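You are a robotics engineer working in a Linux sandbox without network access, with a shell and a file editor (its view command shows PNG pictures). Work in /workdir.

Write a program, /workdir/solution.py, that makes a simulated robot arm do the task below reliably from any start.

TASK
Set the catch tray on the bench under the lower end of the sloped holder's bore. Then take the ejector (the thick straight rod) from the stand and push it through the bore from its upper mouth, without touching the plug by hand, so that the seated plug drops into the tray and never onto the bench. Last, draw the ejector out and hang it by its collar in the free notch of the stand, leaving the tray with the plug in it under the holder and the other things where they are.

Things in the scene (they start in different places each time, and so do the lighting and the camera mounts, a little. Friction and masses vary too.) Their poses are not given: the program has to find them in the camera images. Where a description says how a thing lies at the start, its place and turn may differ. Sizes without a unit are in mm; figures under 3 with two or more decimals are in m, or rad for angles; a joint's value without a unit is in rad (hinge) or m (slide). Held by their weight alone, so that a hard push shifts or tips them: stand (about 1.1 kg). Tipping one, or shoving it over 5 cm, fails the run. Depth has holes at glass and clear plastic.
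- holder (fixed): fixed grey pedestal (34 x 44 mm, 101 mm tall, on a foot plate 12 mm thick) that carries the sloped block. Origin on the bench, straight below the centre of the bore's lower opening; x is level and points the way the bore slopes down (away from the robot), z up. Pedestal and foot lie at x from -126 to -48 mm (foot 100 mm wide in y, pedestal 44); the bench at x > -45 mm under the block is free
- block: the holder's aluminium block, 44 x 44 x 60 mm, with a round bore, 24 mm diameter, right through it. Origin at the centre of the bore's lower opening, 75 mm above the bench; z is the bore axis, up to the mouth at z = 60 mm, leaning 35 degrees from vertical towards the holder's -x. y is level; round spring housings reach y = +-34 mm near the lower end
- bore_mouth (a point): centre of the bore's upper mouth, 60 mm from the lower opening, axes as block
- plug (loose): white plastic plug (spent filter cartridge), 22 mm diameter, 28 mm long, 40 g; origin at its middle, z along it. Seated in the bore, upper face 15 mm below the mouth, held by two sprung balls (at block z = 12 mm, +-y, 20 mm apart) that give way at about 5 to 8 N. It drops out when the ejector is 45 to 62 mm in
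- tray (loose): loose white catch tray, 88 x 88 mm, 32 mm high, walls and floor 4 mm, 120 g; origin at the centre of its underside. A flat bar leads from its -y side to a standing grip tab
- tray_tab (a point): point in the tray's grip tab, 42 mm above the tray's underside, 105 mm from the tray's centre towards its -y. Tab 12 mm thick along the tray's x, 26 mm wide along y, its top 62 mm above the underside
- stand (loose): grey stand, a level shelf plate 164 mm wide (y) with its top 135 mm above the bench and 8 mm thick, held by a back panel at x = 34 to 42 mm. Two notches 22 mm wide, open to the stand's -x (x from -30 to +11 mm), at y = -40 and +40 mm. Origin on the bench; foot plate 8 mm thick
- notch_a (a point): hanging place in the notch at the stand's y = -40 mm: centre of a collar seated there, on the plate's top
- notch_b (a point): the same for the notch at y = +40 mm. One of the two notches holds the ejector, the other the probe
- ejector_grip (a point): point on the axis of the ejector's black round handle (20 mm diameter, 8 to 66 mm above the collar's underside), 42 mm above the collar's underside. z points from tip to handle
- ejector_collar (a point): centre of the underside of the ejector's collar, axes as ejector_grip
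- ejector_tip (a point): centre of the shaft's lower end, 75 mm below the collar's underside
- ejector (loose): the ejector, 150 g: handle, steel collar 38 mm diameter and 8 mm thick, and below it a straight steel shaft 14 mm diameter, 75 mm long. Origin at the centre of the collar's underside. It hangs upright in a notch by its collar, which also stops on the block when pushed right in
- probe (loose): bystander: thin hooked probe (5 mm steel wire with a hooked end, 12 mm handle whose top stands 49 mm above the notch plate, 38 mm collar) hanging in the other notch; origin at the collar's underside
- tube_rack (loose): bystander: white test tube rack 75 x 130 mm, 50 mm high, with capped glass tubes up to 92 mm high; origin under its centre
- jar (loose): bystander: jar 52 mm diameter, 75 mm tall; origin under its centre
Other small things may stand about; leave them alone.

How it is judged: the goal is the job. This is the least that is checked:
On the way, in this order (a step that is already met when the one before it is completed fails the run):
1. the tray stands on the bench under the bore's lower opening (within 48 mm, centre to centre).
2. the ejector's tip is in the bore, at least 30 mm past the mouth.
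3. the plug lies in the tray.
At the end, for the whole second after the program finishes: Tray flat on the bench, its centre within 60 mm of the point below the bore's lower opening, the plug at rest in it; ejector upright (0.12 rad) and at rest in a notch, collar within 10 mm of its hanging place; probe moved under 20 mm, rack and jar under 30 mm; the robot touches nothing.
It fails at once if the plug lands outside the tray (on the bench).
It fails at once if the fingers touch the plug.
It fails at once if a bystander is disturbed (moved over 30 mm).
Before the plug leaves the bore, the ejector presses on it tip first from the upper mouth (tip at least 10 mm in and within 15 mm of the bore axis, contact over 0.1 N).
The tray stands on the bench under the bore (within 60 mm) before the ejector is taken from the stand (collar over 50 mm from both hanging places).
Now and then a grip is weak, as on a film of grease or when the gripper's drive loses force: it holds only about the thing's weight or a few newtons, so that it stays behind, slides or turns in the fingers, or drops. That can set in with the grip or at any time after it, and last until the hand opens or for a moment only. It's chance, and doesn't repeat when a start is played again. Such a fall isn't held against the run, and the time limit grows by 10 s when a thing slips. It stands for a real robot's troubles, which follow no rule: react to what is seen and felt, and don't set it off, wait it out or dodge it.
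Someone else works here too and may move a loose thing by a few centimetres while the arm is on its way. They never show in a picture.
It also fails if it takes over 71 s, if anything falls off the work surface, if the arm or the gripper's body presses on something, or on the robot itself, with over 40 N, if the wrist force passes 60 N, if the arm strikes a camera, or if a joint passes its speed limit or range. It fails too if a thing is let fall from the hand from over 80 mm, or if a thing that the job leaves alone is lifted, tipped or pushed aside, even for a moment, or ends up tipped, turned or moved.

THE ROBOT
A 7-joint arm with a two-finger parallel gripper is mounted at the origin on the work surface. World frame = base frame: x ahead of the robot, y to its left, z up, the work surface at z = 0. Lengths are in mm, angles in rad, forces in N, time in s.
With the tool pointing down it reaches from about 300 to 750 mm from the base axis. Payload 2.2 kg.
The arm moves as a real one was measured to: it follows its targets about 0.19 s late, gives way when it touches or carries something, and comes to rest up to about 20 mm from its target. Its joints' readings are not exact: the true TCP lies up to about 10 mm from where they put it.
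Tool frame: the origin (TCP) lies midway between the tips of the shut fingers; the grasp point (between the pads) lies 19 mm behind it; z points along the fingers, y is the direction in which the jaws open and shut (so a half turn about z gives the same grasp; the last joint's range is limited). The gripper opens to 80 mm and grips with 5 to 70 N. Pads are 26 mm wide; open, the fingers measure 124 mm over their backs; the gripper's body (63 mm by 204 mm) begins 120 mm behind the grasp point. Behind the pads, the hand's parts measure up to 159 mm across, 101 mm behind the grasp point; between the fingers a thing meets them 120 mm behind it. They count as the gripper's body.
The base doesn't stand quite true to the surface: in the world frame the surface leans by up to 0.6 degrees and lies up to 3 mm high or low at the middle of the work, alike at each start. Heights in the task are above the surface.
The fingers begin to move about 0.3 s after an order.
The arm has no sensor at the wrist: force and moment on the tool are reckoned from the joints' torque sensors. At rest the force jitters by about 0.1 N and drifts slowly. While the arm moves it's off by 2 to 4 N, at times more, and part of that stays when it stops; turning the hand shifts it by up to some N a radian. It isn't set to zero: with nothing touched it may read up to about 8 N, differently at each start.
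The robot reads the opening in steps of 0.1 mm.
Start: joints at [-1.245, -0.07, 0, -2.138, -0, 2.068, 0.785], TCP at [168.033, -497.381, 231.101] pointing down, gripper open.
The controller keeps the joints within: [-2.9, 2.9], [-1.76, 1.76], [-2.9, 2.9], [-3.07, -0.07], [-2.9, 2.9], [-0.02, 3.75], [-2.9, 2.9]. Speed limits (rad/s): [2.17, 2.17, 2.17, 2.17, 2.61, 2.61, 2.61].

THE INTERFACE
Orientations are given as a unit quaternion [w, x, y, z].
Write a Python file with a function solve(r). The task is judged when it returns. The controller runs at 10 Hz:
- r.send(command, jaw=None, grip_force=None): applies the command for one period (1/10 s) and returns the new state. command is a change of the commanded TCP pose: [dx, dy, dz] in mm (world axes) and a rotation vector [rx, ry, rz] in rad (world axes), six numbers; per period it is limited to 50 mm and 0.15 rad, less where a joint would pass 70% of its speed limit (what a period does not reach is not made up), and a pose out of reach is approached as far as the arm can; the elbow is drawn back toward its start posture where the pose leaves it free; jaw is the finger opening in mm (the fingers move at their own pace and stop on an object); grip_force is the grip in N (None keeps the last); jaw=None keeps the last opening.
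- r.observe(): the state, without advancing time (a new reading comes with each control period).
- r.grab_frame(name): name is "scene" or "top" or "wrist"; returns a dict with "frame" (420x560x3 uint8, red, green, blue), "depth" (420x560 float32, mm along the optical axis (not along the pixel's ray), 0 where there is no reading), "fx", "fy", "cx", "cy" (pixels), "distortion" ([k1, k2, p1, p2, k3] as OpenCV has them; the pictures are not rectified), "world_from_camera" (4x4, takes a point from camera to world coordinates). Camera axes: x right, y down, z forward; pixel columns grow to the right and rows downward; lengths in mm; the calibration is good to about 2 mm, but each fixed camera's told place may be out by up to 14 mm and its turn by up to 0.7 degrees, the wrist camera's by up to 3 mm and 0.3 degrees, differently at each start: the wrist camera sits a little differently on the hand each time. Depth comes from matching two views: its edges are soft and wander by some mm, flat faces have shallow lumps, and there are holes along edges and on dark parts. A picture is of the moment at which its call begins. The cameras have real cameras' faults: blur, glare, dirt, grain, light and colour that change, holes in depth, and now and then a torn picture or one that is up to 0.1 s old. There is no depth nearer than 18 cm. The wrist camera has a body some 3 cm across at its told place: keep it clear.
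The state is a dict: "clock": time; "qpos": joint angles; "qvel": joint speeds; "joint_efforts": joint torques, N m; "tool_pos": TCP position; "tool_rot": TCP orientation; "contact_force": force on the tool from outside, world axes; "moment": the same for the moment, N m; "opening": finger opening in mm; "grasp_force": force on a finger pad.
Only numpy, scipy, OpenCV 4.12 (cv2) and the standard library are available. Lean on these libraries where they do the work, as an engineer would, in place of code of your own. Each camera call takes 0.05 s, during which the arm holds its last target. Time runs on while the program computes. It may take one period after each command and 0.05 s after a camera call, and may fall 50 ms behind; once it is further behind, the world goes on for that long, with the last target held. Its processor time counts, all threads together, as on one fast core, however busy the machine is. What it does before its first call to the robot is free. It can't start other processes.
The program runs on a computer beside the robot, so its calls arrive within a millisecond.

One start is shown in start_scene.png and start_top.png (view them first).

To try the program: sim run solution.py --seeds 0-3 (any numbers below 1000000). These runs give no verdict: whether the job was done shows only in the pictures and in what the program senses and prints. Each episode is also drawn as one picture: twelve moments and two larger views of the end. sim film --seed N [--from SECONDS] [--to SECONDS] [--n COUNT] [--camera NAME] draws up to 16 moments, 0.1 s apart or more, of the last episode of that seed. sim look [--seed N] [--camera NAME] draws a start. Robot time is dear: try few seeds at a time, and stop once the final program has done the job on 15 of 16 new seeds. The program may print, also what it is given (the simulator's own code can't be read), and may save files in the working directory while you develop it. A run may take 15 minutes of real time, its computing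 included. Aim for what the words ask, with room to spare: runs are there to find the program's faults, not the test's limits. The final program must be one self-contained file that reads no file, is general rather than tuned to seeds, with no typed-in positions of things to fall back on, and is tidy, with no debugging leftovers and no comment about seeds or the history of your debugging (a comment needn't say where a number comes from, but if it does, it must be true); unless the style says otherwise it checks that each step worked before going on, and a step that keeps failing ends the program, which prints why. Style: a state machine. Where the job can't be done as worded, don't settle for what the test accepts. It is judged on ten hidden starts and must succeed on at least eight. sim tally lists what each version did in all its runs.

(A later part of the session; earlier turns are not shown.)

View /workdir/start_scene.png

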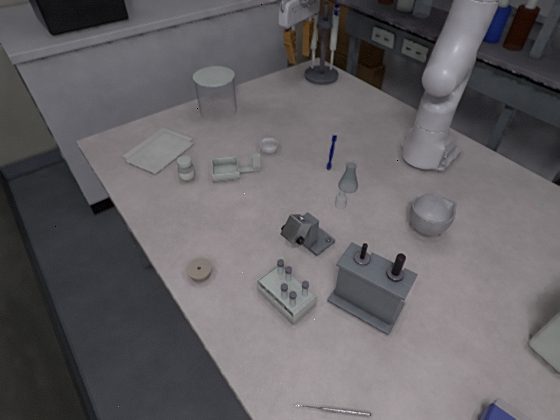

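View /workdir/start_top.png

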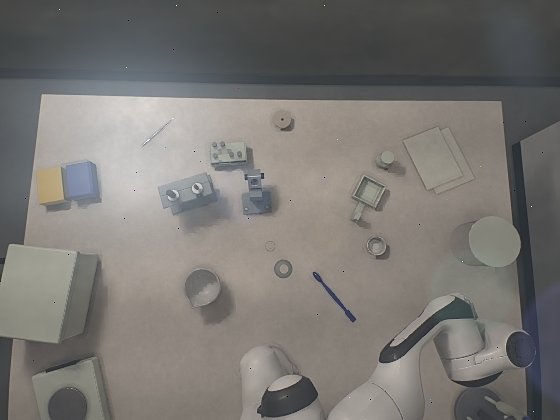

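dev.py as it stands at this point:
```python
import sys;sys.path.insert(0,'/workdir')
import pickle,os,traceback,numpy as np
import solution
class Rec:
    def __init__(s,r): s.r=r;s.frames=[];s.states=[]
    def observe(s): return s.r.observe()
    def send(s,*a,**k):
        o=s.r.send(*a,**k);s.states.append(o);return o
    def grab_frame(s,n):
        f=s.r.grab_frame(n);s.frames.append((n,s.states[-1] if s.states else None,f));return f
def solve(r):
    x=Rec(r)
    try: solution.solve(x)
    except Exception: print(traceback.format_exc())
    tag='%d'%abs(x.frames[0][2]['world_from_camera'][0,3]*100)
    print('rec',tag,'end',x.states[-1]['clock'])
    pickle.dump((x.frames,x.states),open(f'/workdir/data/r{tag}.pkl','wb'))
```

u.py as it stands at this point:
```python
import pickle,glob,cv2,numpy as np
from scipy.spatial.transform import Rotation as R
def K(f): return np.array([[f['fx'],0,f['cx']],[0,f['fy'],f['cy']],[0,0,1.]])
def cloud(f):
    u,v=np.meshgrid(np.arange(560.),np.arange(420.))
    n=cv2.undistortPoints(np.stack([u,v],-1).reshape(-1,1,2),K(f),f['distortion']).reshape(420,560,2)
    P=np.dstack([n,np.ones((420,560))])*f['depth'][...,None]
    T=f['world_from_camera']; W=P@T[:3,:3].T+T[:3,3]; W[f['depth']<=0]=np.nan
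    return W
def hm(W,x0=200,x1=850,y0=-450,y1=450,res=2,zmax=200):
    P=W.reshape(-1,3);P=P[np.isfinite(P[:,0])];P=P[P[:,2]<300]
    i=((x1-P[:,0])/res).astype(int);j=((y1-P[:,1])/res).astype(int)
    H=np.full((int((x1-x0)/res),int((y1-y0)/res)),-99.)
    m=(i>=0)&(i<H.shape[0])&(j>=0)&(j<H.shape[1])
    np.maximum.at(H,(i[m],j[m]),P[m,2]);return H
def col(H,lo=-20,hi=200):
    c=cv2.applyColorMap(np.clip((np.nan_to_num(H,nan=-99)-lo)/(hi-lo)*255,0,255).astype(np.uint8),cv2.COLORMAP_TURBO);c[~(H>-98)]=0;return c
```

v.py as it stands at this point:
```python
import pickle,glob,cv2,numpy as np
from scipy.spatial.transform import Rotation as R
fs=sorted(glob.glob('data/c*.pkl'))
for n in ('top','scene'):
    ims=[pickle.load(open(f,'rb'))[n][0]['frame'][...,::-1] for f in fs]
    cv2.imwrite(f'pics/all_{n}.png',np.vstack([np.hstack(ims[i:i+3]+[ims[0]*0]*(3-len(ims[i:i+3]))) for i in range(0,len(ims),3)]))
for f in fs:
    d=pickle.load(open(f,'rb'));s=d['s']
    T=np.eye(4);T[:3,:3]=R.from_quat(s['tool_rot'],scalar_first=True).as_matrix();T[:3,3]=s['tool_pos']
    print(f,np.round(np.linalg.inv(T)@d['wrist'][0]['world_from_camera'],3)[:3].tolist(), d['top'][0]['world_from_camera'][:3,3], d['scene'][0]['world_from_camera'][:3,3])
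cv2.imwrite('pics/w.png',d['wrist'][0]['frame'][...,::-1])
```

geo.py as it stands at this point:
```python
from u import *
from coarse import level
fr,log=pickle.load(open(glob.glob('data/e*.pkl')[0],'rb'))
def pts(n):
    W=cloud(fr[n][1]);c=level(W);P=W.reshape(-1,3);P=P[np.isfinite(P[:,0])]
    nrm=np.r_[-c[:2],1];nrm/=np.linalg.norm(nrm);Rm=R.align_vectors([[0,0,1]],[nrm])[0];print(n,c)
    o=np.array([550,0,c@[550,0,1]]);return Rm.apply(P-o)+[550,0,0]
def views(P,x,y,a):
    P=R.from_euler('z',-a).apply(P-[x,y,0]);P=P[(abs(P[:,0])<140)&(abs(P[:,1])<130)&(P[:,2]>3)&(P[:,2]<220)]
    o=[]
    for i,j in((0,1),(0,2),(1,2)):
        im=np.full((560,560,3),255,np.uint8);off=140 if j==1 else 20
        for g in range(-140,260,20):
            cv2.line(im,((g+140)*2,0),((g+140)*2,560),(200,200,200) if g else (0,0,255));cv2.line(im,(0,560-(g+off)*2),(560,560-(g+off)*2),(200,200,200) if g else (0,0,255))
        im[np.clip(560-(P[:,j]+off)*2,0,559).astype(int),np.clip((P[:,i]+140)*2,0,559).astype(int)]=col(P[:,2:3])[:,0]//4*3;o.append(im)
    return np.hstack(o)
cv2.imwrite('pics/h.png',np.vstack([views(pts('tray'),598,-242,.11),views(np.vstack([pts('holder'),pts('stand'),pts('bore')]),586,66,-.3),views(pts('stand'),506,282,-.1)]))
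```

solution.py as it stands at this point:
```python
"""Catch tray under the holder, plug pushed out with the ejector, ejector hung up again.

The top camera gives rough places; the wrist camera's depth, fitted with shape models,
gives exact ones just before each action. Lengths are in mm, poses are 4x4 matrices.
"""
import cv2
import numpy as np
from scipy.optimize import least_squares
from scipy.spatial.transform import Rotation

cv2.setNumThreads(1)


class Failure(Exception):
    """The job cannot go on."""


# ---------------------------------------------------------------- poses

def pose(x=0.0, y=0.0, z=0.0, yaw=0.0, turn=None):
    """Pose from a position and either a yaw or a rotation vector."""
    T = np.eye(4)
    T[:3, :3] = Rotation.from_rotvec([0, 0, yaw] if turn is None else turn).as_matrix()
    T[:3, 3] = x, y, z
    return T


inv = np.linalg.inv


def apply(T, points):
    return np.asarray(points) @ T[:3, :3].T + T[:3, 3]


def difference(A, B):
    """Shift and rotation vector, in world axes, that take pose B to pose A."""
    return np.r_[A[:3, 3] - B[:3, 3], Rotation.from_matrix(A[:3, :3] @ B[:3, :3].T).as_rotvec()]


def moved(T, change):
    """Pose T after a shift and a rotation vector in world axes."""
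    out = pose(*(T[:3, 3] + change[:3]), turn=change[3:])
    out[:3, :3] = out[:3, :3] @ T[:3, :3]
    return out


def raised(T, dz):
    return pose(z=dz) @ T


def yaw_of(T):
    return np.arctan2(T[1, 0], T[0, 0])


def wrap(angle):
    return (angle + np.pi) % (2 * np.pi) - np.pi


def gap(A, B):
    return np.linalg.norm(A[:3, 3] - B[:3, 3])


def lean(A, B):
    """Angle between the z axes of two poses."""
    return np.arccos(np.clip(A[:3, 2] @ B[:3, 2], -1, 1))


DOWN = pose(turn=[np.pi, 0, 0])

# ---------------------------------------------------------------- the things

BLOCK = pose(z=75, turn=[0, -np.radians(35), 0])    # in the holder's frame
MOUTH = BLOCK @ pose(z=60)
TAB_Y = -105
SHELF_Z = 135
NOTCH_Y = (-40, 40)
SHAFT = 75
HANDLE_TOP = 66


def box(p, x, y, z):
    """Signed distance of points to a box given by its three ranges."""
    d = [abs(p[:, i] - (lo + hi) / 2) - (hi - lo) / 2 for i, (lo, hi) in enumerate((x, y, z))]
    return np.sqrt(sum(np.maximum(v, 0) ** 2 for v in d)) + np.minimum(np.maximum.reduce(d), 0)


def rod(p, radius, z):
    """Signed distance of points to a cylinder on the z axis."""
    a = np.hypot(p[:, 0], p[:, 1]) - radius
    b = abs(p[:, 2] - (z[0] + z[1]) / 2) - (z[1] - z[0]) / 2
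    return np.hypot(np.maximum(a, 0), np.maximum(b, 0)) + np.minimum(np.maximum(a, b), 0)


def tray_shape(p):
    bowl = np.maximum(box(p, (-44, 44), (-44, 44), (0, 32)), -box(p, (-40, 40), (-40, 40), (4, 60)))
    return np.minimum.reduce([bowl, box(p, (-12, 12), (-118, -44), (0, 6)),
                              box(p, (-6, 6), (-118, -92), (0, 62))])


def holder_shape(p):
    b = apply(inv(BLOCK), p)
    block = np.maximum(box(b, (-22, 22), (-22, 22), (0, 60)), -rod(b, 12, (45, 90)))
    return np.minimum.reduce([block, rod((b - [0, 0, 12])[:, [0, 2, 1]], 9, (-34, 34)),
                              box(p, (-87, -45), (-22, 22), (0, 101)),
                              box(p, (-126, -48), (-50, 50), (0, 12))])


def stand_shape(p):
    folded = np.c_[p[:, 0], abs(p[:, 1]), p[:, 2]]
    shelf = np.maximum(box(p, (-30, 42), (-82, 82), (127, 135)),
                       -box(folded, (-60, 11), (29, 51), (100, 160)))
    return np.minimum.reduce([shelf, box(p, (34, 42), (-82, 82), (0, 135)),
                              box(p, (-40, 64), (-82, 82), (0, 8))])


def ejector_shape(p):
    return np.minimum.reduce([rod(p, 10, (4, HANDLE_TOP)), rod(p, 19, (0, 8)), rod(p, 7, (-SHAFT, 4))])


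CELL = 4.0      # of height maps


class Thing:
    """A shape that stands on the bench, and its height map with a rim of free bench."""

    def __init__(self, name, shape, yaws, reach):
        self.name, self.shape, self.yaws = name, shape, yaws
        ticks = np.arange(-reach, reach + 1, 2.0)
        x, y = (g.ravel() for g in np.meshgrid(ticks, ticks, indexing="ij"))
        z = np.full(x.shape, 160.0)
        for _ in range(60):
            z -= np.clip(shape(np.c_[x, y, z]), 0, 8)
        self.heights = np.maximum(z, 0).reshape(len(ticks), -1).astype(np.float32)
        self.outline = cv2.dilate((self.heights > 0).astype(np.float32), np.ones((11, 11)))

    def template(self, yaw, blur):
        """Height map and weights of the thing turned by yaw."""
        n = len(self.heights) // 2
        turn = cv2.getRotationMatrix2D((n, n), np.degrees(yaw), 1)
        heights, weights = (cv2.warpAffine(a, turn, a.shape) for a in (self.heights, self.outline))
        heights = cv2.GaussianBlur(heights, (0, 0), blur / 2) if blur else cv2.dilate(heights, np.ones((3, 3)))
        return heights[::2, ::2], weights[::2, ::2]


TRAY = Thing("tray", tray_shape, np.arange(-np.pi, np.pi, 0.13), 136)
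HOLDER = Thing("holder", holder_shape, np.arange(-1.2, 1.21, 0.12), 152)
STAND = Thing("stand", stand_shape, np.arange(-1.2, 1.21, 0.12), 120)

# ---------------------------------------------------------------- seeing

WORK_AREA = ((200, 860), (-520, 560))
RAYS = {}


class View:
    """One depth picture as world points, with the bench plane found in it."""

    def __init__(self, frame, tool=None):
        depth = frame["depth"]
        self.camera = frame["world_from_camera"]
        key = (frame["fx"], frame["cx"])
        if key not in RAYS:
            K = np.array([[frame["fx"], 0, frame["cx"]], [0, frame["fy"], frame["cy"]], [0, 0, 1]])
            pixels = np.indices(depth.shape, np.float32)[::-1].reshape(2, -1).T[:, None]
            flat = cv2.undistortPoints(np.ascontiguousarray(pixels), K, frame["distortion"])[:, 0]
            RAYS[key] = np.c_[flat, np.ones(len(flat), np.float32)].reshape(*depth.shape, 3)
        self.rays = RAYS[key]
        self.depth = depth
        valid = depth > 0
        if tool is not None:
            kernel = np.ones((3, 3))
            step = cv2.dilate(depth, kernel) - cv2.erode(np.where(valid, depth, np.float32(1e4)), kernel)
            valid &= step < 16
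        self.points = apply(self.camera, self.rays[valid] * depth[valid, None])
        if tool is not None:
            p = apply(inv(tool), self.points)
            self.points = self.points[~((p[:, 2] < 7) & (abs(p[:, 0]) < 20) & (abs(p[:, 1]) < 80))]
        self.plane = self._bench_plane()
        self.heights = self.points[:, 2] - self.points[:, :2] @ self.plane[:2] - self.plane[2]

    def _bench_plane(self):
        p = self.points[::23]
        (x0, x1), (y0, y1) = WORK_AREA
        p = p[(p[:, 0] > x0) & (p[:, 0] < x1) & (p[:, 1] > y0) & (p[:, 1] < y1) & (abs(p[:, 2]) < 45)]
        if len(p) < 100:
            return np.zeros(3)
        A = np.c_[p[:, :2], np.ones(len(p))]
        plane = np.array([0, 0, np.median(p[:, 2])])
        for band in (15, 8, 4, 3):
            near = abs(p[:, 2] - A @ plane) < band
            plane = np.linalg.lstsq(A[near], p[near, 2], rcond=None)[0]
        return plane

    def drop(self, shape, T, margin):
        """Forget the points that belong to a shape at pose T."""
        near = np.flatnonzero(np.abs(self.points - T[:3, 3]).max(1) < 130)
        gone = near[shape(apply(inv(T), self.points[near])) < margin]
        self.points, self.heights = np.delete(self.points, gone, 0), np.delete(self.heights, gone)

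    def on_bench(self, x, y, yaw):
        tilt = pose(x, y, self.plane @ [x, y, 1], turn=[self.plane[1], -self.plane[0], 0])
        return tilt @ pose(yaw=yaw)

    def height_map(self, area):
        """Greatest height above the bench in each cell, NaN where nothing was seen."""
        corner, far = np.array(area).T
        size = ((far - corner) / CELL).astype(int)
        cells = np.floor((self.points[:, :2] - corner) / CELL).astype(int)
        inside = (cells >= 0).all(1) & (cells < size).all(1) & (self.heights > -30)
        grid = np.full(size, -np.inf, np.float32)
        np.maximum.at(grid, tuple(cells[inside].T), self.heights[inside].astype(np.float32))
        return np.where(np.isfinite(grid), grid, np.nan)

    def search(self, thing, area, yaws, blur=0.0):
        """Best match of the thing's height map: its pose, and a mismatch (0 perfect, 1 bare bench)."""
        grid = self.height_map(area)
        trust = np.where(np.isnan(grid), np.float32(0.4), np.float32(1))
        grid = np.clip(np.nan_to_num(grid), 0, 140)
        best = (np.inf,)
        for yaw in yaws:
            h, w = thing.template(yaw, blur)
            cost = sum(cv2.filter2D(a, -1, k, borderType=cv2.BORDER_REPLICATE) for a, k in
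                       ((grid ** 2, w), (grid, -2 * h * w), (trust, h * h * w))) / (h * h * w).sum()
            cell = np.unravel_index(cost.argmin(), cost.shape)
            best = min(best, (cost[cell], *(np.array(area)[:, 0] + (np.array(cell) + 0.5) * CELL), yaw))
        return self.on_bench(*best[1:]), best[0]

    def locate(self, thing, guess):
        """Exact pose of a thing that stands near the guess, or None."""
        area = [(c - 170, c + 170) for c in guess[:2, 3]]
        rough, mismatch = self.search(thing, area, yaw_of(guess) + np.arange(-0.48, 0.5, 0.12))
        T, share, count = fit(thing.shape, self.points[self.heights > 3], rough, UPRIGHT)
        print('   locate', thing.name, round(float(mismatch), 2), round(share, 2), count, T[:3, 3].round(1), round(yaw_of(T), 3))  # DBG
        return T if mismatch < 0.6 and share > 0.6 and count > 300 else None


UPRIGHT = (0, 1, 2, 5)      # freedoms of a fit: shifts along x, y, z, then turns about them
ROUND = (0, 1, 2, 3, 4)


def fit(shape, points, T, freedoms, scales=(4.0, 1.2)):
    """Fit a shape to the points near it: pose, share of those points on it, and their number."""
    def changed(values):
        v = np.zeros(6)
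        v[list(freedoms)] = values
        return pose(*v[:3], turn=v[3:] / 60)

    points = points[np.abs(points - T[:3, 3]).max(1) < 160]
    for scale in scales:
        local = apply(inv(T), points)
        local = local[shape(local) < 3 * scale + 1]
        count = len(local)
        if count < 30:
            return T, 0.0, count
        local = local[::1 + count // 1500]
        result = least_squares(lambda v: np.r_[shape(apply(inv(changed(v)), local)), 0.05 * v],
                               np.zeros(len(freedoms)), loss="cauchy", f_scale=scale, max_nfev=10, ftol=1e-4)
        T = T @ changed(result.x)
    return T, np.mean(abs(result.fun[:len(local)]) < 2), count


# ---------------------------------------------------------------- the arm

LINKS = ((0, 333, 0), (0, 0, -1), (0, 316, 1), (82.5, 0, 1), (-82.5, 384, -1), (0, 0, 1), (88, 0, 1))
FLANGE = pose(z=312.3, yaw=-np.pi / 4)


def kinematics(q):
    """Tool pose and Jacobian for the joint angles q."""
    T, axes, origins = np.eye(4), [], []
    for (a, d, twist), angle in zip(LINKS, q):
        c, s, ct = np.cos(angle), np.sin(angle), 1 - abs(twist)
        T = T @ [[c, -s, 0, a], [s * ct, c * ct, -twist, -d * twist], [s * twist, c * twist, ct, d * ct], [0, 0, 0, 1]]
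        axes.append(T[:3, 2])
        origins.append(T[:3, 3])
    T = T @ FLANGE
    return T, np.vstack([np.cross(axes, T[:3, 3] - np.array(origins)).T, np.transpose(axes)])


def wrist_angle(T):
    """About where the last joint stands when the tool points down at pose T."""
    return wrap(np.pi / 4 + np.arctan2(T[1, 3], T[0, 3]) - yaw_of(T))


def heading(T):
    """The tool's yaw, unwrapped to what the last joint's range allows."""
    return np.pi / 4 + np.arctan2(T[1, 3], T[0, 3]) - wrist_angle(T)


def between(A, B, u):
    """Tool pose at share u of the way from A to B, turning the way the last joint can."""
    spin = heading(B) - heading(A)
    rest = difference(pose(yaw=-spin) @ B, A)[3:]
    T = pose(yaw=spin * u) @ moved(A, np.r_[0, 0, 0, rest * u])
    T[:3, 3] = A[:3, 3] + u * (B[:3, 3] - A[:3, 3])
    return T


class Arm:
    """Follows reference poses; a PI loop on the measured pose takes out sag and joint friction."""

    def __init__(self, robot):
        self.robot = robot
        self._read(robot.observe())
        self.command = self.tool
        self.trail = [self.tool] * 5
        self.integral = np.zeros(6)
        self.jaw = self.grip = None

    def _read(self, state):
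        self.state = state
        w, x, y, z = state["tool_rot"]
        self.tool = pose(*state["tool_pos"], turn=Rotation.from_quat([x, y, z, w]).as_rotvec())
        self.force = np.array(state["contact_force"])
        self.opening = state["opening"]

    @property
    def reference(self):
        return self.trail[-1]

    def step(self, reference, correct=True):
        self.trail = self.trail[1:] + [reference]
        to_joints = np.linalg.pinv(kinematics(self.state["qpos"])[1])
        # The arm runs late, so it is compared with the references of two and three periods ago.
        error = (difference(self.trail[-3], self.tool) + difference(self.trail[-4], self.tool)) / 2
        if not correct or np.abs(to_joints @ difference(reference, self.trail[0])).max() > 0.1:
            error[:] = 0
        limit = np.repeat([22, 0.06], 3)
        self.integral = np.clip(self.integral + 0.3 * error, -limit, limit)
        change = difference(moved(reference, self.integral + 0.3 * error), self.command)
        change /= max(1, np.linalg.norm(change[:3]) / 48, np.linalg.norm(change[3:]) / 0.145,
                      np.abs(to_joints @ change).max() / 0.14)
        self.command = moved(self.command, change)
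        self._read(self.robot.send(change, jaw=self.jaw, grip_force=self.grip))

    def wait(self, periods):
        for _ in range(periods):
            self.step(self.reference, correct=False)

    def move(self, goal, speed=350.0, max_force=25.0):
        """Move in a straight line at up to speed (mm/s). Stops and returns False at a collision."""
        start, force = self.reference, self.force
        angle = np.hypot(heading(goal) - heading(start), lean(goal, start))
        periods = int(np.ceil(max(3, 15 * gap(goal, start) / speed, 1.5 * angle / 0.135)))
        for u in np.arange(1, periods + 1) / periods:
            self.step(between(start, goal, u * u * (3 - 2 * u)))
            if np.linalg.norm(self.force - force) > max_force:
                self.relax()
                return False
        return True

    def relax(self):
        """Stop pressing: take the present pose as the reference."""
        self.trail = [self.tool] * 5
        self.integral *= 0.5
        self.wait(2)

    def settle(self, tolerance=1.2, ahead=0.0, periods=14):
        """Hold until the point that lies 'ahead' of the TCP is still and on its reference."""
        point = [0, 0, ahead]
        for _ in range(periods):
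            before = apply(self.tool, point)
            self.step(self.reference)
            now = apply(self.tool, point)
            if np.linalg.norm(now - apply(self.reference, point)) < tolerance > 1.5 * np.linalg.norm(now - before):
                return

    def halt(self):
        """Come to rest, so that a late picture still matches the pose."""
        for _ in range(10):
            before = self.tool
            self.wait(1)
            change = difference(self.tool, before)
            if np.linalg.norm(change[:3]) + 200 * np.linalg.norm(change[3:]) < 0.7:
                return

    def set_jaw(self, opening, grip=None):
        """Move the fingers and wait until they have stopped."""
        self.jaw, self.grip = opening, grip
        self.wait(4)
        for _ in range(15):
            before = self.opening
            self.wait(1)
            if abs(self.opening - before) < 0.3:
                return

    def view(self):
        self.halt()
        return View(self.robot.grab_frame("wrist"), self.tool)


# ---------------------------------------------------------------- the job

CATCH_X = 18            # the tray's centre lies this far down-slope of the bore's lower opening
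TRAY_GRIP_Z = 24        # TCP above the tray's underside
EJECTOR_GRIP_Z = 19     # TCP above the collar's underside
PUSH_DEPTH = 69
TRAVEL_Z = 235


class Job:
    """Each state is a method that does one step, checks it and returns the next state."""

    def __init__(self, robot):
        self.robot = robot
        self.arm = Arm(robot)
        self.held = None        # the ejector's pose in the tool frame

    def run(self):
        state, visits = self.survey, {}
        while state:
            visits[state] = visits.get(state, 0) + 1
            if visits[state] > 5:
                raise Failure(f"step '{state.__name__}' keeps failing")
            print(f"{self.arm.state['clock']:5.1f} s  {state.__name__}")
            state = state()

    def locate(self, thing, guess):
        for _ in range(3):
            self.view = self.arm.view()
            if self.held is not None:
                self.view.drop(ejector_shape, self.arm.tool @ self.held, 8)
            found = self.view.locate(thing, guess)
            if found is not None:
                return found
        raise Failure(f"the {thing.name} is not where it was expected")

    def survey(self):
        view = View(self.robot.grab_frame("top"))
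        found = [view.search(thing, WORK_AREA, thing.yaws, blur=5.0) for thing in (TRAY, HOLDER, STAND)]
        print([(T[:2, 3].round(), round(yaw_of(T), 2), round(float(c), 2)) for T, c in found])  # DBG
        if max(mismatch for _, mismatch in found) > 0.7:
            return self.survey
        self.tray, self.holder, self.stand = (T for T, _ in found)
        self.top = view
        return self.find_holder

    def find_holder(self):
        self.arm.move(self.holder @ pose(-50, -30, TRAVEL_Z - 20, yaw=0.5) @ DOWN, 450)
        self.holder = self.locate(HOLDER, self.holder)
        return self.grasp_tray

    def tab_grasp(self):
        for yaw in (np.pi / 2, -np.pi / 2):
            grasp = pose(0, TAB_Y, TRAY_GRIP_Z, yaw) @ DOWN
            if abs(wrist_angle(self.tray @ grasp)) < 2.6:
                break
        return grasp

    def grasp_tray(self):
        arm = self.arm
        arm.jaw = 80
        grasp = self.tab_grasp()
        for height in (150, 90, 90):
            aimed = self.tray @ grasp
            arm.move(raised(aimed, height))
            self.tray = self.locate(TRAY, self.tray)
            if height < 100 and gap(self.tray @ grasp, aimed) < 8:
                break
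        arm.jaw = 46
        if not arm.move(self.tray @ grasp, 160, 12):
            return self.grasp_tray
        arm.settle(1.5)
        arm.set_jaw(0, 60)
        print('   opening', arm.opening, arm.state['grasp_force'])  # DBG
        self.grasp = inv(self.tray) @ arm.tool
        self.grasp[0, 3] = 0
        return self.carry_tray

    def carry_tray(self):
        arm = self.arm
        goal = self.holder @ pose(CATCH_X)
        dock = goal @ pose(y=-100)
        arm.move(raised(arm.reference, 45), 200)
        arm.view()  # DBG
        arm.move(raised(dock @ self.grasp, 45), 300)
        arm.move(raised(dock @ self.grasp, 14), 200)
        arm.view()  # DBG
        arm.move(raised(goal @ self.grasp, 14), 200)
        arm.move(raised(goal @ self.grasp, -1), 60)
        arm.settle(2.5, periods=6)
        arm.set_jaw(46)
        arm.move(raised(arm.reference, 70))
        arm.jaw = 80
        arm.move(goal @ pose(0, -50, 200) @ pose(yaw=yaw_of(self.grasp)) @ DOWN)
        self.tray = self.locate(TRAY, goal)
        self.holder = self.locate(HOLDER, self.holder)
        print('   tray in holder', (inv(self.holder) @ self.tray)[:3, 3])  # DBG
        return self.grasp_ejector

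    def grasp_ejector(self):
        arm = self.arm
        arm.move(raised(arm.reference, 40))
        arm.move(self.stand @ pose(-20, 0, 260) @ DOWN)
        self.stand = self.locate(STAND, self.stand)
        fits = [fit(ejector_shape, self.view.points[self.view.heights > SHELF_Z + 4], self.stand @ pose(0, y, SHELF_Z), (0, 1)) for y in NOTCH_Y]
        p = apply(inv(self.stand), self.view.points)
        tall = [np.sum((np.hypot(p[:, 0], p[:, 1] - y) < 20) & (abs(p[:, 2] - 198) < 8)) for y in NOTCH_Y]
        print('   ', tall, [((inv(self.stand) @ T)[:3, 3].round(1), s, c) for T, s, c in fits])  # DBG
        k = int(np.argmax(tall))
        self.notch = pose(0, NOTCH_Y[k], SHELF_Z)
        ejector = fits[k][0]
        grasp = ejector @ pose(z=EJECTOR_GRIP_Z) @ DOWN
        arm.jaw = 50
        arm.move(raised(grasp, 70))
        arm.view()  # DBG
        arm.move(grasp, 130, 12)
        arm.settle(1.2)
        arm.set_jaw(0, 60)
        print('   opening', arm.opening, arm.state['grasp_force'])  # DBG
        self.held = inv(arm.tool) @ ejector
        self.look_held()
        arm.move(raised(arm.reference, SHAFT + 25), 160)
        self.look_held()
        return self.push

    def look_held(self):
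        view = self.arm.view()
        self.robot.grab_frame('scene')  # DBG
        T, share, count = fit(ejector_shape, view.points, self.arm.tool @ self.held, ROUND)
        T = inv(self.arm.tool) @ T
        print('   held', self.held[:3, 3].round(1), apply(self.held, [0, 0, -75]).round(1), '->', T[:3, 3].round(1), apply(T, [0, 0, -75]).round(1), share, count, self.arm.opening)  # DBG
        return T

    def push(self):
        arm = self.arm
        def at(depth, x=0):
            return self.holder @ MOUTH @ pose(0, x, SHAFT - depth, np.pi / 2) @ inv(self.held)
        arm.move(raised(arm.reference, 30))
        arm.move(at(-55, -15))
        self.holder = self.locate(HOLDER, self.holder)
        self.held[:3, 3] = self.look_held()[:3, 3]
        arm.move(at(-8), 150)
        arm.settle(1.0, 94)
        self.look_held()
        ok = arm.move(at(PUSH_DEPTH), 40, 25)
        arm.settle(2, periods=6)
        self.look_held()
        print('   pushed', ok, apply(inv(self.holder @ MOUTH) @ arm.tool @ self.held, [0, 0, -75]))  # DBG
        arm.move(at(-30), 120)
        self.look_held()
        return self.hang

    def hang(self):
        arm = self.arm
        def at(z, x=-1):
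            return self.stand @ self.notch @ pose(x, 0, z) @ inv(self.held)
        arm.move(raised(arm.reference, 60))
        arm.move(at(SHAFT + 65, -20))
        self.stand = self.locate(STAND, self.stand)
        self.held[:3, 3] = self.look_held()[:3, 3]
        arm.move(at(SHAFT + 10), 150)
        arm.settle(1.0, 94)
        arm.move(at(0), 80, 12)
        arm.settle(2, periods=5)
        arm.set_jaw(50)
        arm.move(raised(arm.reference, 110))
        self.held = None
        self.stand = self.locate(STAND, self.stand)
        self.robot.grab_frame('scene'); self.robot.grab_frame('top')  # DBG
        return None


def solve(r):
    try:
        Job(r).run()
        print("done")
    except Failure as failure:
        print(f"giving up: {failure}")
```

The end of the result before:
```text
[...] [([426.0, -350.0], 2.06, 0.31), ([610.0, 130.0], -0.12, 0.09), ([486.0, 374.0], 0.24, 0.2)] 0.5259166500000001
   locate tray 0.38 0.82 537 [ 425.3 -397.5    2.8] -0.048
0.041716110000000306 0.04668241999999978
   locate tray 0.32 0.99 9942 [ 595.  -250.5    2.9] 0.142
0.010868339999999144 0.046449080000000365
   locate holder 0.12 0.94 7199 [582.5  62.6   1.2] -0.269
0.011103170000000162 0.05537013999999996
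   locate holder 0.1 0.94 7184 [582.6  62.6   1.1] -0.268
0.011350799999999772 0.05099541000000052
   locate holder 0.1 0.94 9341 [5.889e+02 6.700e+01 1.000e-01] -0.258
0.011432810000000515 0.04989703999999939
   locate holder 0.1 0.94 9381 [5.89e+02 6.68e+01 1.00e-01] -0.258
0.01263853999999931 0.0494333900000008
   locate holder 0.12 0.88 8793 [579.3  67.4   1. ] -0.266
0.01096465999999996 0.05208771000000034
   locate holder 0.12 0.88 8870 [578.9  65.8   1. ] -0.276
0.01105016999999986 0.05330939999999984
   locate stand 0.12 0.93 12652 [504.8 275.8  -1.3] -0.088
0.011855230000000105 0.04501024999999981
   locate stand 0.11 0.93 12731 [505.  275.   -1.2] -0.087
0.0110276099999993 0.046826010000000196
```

```bash
cd /workdir; python3 - <<'E'
s=open('solution.py').read()
s=s.replace("def search(self, thing, area, yaws, blur=0.0):","def search(self, thing, area, yaws, blur=0.0, border=0):")
s=s.replace("np.float32(0.4)","np.float32(0.8)")
s=s.replace("""            cell = np.unravel_index(cost.argmin(), cost.shape)
            best = min(best, (cost[cell], *(np.array(area)[:, 0] + (np.array(cell) + 0.5) * CELL), yaw))
""","""            cost = cost[border:len(cost) - border, border:cost.shape[1] - border]
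            cell = np.unravel_index(cost.argmin(), cost.shape)
            best = min(best, (cost[cell], *(np.array(area)[:, 0] + (np.array(cell) + border + 0.5) * CELL), yaw))
""")
s=s.replace("[(c - 170, c + 170) for","[(c - 200, c + 200) for").replace("np.arange(-0.48, 0.5, 0.12))","np.arange(-0.48, 0.5, 0.12), border=30)")
open('solution.py','w').write(s)
E
cat > t2.py <<'E'
import time,pickle,glob;from solution import *
for f in sorted(glob.glob('data/c*.pkl')):
    d=pickle.load(open(f,'rb'));v=View(d['top'][0]);o=[]
    for b in (4,5,6,7.5,9):
        v=View(d['top'][0]);T,c=v.search(TRAY,WORK_AREA,TRAY.yaws,b)
        m=np.linalg.norm(v.points[:,:2]-apply(T,[0,-30,0])[:2],axis=1)<100;v.heights[m]=0
        o.append((round(float(c),2),round(float(v.search(TRAY,WORK_AREA,TRAY.yaws,b)[1]),2)))
    print(o)
E
python3 t2.py; sim run dev.py --seeds 0-1
```

```text
[(0.35, 0.59), (0.38, 0.55), (0.45, 0.51), (0.47, 0.53), (0.44, 0.48)]
[(0.27, 0.63), (0.29, 0.6), (0.33, 0.56), (0.43, 0.52), (0.46, 0.47)]
[(0.28, 0.61), (0.3, 0.58), (0.35, 0.55), (0.46, 0.52), (0.48, 0.5)]
[(0.36, 0.59), (0.39, 0.56), (0.44, 0.53), (0.45, 0.48), (0.43, 0.45)]
[(0.41, 0.63), (0.43, 0.59), (0.46, 0.56), (0.51, 0.51), (0.47, 0.49)]
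[(0.29, 0.58), (0.33, 0.54), (0.39, 0.5), (0.46, 0.48), (0.42, 0.45)]
[(0.39, 0.63), (0.42, 0.59), (0.48, 0.56), (0.52, 0.52), (0.49, 0.49)]
[(0.33, 0.62), (0.35, 0.58), (0.41, 0.54), (0.49, 0.5), (0.44, 0.48)]
seed 0: ran (18.54 s, 0.69 s of it while the program computed)
  peaks (forces smoothed over 0.04 s; joint_speed as a share of its limit): {'wrist_N': 7.44, 'joint_speed': 0.54}
  printed:
      0.0 s  survey
    [(array([ 602., -242.]), np.float64(0.11), 0.39), (array([582.,  70.]), np.float64(-0.24), 0.11), (array([506., 282.]), np.float64(-0.12), 0.18)]
      0.0 s  find_holder
       locate holder 0.15 0.94 7909 [581.3  62.4   1.4] -0.273
      3.5 s  grasp_tray
       locate tray 0.25 0.99 9802 [ 594.2 -255.2    1.8] 0.141
       locate tray 0.17 0.99 15509 [ 593.5 -253.9    1.8] 0.145
       opening 9.792 59.995255003894314
     10.3 s  carry_tray
       locate tray 0.78 0.8 2211 [648.4 125.6  -1.6] -0.266
       locate tray 0.77 0.79 2368 [641.6 126.9  -1.6] -0.192
       locate tray 0.77 0.78 2243 [649.9 124.6  -1.4] -0.28
    giving up: the tray is not where it was expected
    rec 33108 end 17.1917
seed 1: ran (21.55 s, 0.7 s of it while the program computed)
  peaks (forces smoothed over 0.04 s; joint_speed as a share of its limit): {'wrist_N': 2.6, 'joint_speed': 0.55}
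  printed:
      0.0 s  survey
    [(array([ 462., -362.]), np.float64(0.76), 0.38), (array([662.,  94.]), np.float64(0.24), 0.15), (array([562., 334.]), np.float64(0.12), 0.26)]
      0.0 s  find_holder
       locate holder 0.15 0.95 8443 [680.1  72.    1.8] 0.294
      4.1 s  grasp_tray
       locate tray 0.21 0.99 10228 [ 467.5 -397.7    3.6] 0.788
       locate tray 0.18 0.99 14641 [ 466.2 -397.5    3.1] 0.787
       opening 9.792 59.97461275900875
     11.4 s  carry_tray
       locate tray 0.98 0.75 2478 [691.7 153.9  -1.8] 0.3
       locate tray 0.98 0.75 2585 [696.2 147.4  -1.2] 0.27
       locate tray 0.98 0.83 2503 [699.1 145.5  -0.9] 0.304
    giving up: the tray is not where it was expected
    rec 30271 end 20.2
seed 0 drawn, picture: /workdir/pics/film_14_0.png
seed 1 drawn, picture: /workdir/pics/film_14_1.png
2 run
```

```bash
cd /workdir; cat > show.py <<'E'
import sys;from u import *
fr,st=pickle.load(open(f'data/r{sys.argv[1]}.pkl','rb'))
print([(i,n,round(s['clock'],1) if s else 0) for i,(n,s,f) in enumerate(fr)])
o=[]
for i in map(int,sys.argv[2:]):
    f=fr[i][2];im=np.hstack([f['frame'][...,::-1],col(cloud(f)[...,2],-20,260)]).copy();cv2.putText(im,str(i),(5,20),0,.7,(0,0,255),2);o.append(im)
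if len(o)%2:o.append(o[0]*0)
if o:cv2.imwrite('pics/h.png',np.vstack([np.hstack(o[i:i+2]) for i in range(0,len(o),2)]))
E
python3 show.py 33108 1 2 3 4 5 6
```

View /workdir/pics/h.png

View /workdir/pics/film_14_1.png

```text
[(0, 'top', 0), (1, 'wrist', 3.5), (2, 'wrist', 6.1), (3, 'wrist', 7.0), (4, 'wrist', 11.1), (5, 'wrist', 13.0), (6, 'wrist', 16.9), (7, 'wrist', 17.0), (8, 'wrist', 17.2)]
```

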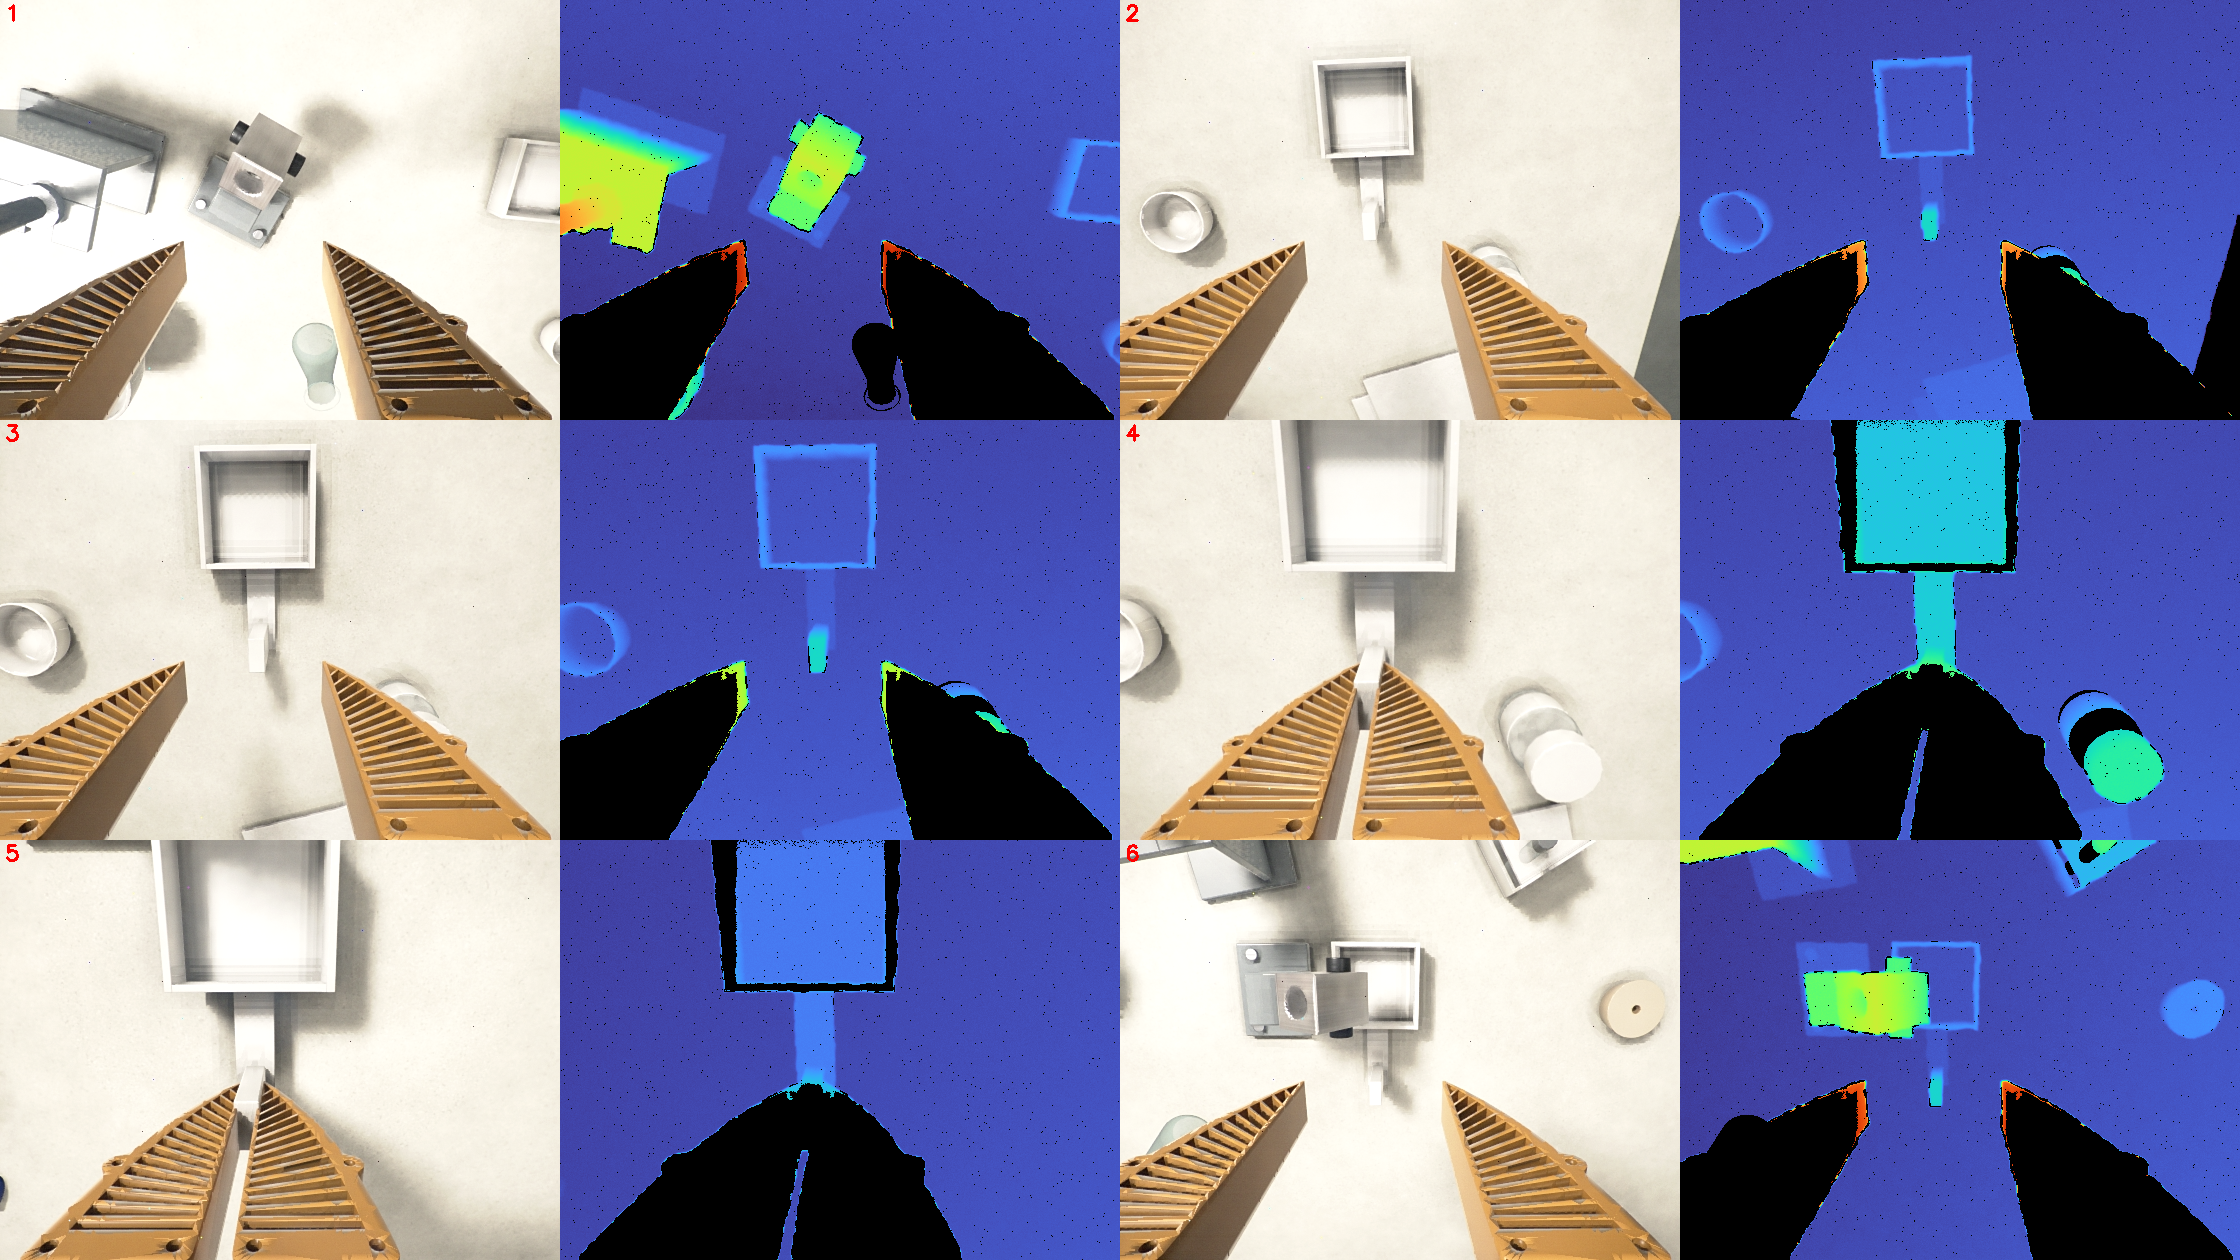

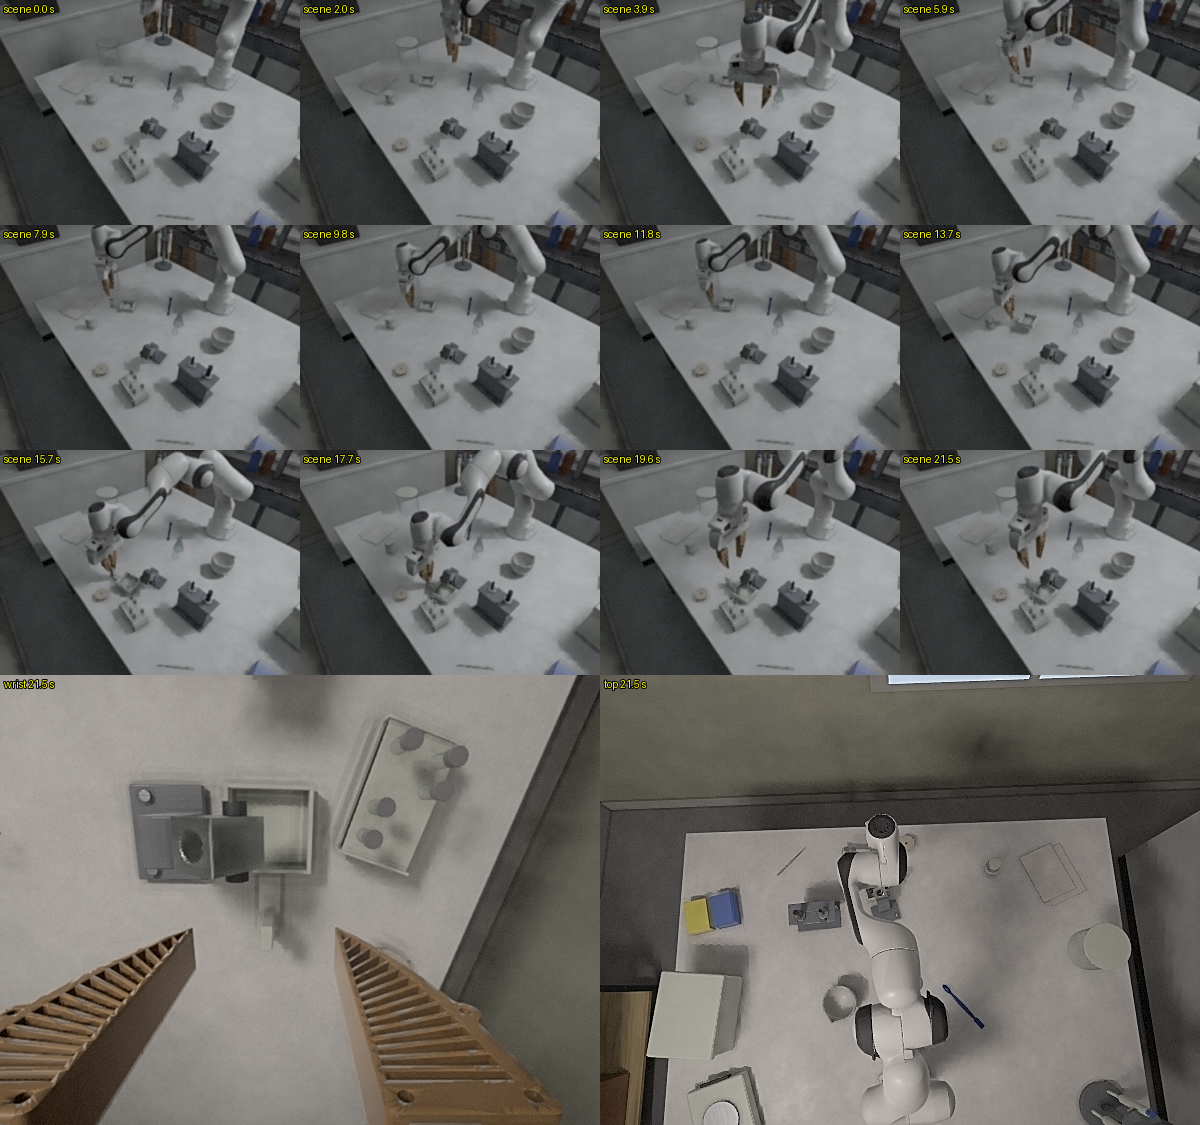

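```bash
cd /workdir; python3 - <<'E'
s=open('solution.py').read()
s=s.replace("""            found = self.view.locate(thing, guess)
""","""            if thing is TRAY:
                self.view.drop(holder_shape, self.holder, 10)
            found = self.view.locate(thing, guess)
""").replace("""        self.holder = self.locate(HOLDER, self.holder)
        print('   tray""","        print('   tray").replace("blur=5.0","blur=3.5").replace(".max(1) < 130)",".max(1) < 160)")
open('solution.py','w').write(s)
E
sim run dev.py --seeds 0-1
```

```text
seed 0: ran (46.53 s, 0.82 s of it while the program computed)
  peaks (forces smoothed over 0.04 s; joint_speed as a share of its limit): {'wrist_N': 6.87, 'joint_speed': 0.54}
  printed:
      0.0 s  survey
    [(array([ 598., -242.]), np.float64(0.11), 0.34), (array([582.,  70.]), np.float64(-0.24), 0.11), (array([506., 282.]), np.float64(-0.12), 0.18)]
      0.0 s  find_holder
       locate holder 0.12 0.95 7961 [581.3  62.2   1.3] -0.27
      3.5 s  grasp_tray
       locate tray 0.28 0.99 9761 [ 594.3 -255.1    1.8] 0.144
       locate tray 0.19 1.0 15479 [ 593.5 -254.     1.8] 0.143
       opening 9.792 59.990298886045245
     10.4 s  carry_tray
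       locate tray 0.39 0.99 5528 [6.024e+02 5.670e+01 6.000e-01] -0.268
       tray in holder [21.82618054  0.32906541 -1.05203948]
     17.0 s  grasp_ejector
       locate stand 0.15 0.93 12697 [504.9 276.1  -1.4] -0.091
        [np.int64(479), np.int64(0)] [(array([ -0.7, -41.6, 135. ]), np.float64(0.9888535031847133), 1256), (array([ -4.3,  42.9, 135. ]), np.float64(0.42696629213483145), 712)]
       opening 16.932 59.98905940912664
       held [-3.1  1.7 19. ] [-3.6  2.1 94. ] -> [14.1  4.7 18.7] [12.7  4.9 93.7] 0.7579365079365079 3023 16.932
       held [-3.1  1.7 19. ] [-3.6  2.1 94. ] -> [-5.8  0.2 18.5] [-6.2  1.2 93.5] 0.9871794871794872 624 16.932
     25.4 s  push
       locate holder 0.3 0.76 8194 [582.2  64.6   0.8] -0.258
       held [-3.1  1.7 19. ] [-3.6  2.1 94. ] -> [-5.8 -0.2 18.4] [-6.   0.7 93.4] 0.9705400981996727 611 16.830000000000002
       held [-5.8 -0.2 18.4] [-6.4  0.2 93.4] -> [-4.4  0.4 21.3] [ 6.5  8.5 95.1] 0.6239406779661016 944 16.830000000000002
       held [-5.8 -0.2 18.4] [-6.4  0.2 93.4] -> [ 8.1 -3.6 25.1] [62.3 -1.6 76.9] 0.6596736596736597 1715 16.830000000000002
       pushed True [  0.87771412  -0.8725697  -70.64637428]
       held [-5.8 -0.2 18.4] [-6.4  0.2 93.4] -> [-5.7 -0.1 18.5] [-6.5  0.7 93.5] 0.985553772070626 623 16.830000000000002
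     36.3 s  hang
       locate stand 0.13 0.94 11037 [503.7 275.9  -0.8] -0.088
       held [-5.8 -0.2 18.4] [-6.4  0.2 93.4] -> [-5.8  0.1 18.6] [-6.3  1.  93.6] 0.9731437598736177 633 16.830000000000002
       locate stand 0.17 0.92 11652 [504.1 275.1  -1.3] -0.084
    done
    rec 33108 end 45.075
seed 1: ran (50.65 s, 0.85 s of it while the program computed)
  peaks (forces smoothed over 0.04 s; joint_speed as a share of its limit): {'wrist_N': 10.45, 'joint_speed': 0.69}
  printed:
      0.0 s  survey
    [(array([ 462., -362.]), np.float64(0.76), 0.35), (array([662.,  94.]), np.float64(0.24), 0.16), (array([562., 334.]), np.float64(0.12), 0.27)]
      0.0 s  find_holder
       locate holder 0.17 0.94 8345 [680.   72.4   1.8] 0.302
      4.1 s  grasp_tray
       locate tray 0.21 1.0 10227 [ 467.5 -397.7    3.6] 0.788
       locate tray 0.2 0.99 14703 [ 466.1 -397.4    3.2] 0.786
       opening 9.792 59.99286997796678
     11.4 s  carry_tray
       locate tray 0.46 0.98 5715 [698.9  80.    1.5] 0.253
       tray in holder [20.34200457  1.65278394 -0.47641485]
     19.9 s  grasp_ejector
       locate stand 0.13 0.93 13480 [ 5.824e+02  3.081e+02 -3.000e-01] 0.087
        [np.int64(0), np.int64(527)] [(array([ -5.4, -42.2, 135. ]), np.float64(0.4472361809045226), 597), (array([ -1.4,  40.8, 135. ]), np.float64(0.9933184855233853), 1347)]
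       opening 14.994 59.99924493022263
       held [-0.5 -0.1 18.3] [-0.7 -0.1 93.3] -> [15.2  3.7 18.7] [14.4  3.1 93.7] 0.7309594460929772 3031 14.994
       held [-0.5 -0.1 18.3] [-0.7 -0.1 93.3] -> [-0.6 -2.9 18.9] [-0.6 -2.3 93.9] 0.969437652811736 818 14.994
     28.2 s  push
       locate holder 0.31 0.82 7733 [684.   69.    2.3] 0.306
       held [-0.5 -0.1 18.3] [-0.7 -0.1 93.3] -> [-1.  -1.5 18.8] [-0.4 -2.7 93.8] 0.9667093469910372 781 14.994
       held [-1.  -1.5 18.8] [-1.1 -1.5 93.8] -> [ 1.7  1.8 20.6] [12.9  3.8 94.7] 0.686350435624395 1033 14.994
       held [-1.  -1.5 18.8] [-1.1 -1.5 93.8] -> [ 8.9 -7.  24.5] [46.3 -3.5 89.4] 0.5958333333333333 2400 14.994
       pushed True [  0.28619807  -0.84161261 -71.11212912]
       held [-1.  -1.5 18.8] [-1.1 -1.5 93.8] -> [-1.7 -3.  19. ] [-2.3 -3.3 94. ] 0.9591315453384419 783 14.994
     39.4 s  hang
       locate stand 0.11 0.94 10903 [583.1 309.9  -0.7] 0.086
       held [-1.  -1.5 18.8] [-1.1 -1.5 93.8] -> [-1.6 -3.3 19.1] [-2.5 -3.6 94.1] 0.9693593314763231 718 14.994
       locate stand 0.15 0.93 11617 [ 5.836e+02  3.075e+02 -4.000e-01] 0.09
    done
    rec 30271 end 49.2
seed 0 drawn, picture: /workdir/pics/film_16_0.png
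seed 1 drawn, picture: /workdir/pics/film_16_1.png
2 run
```

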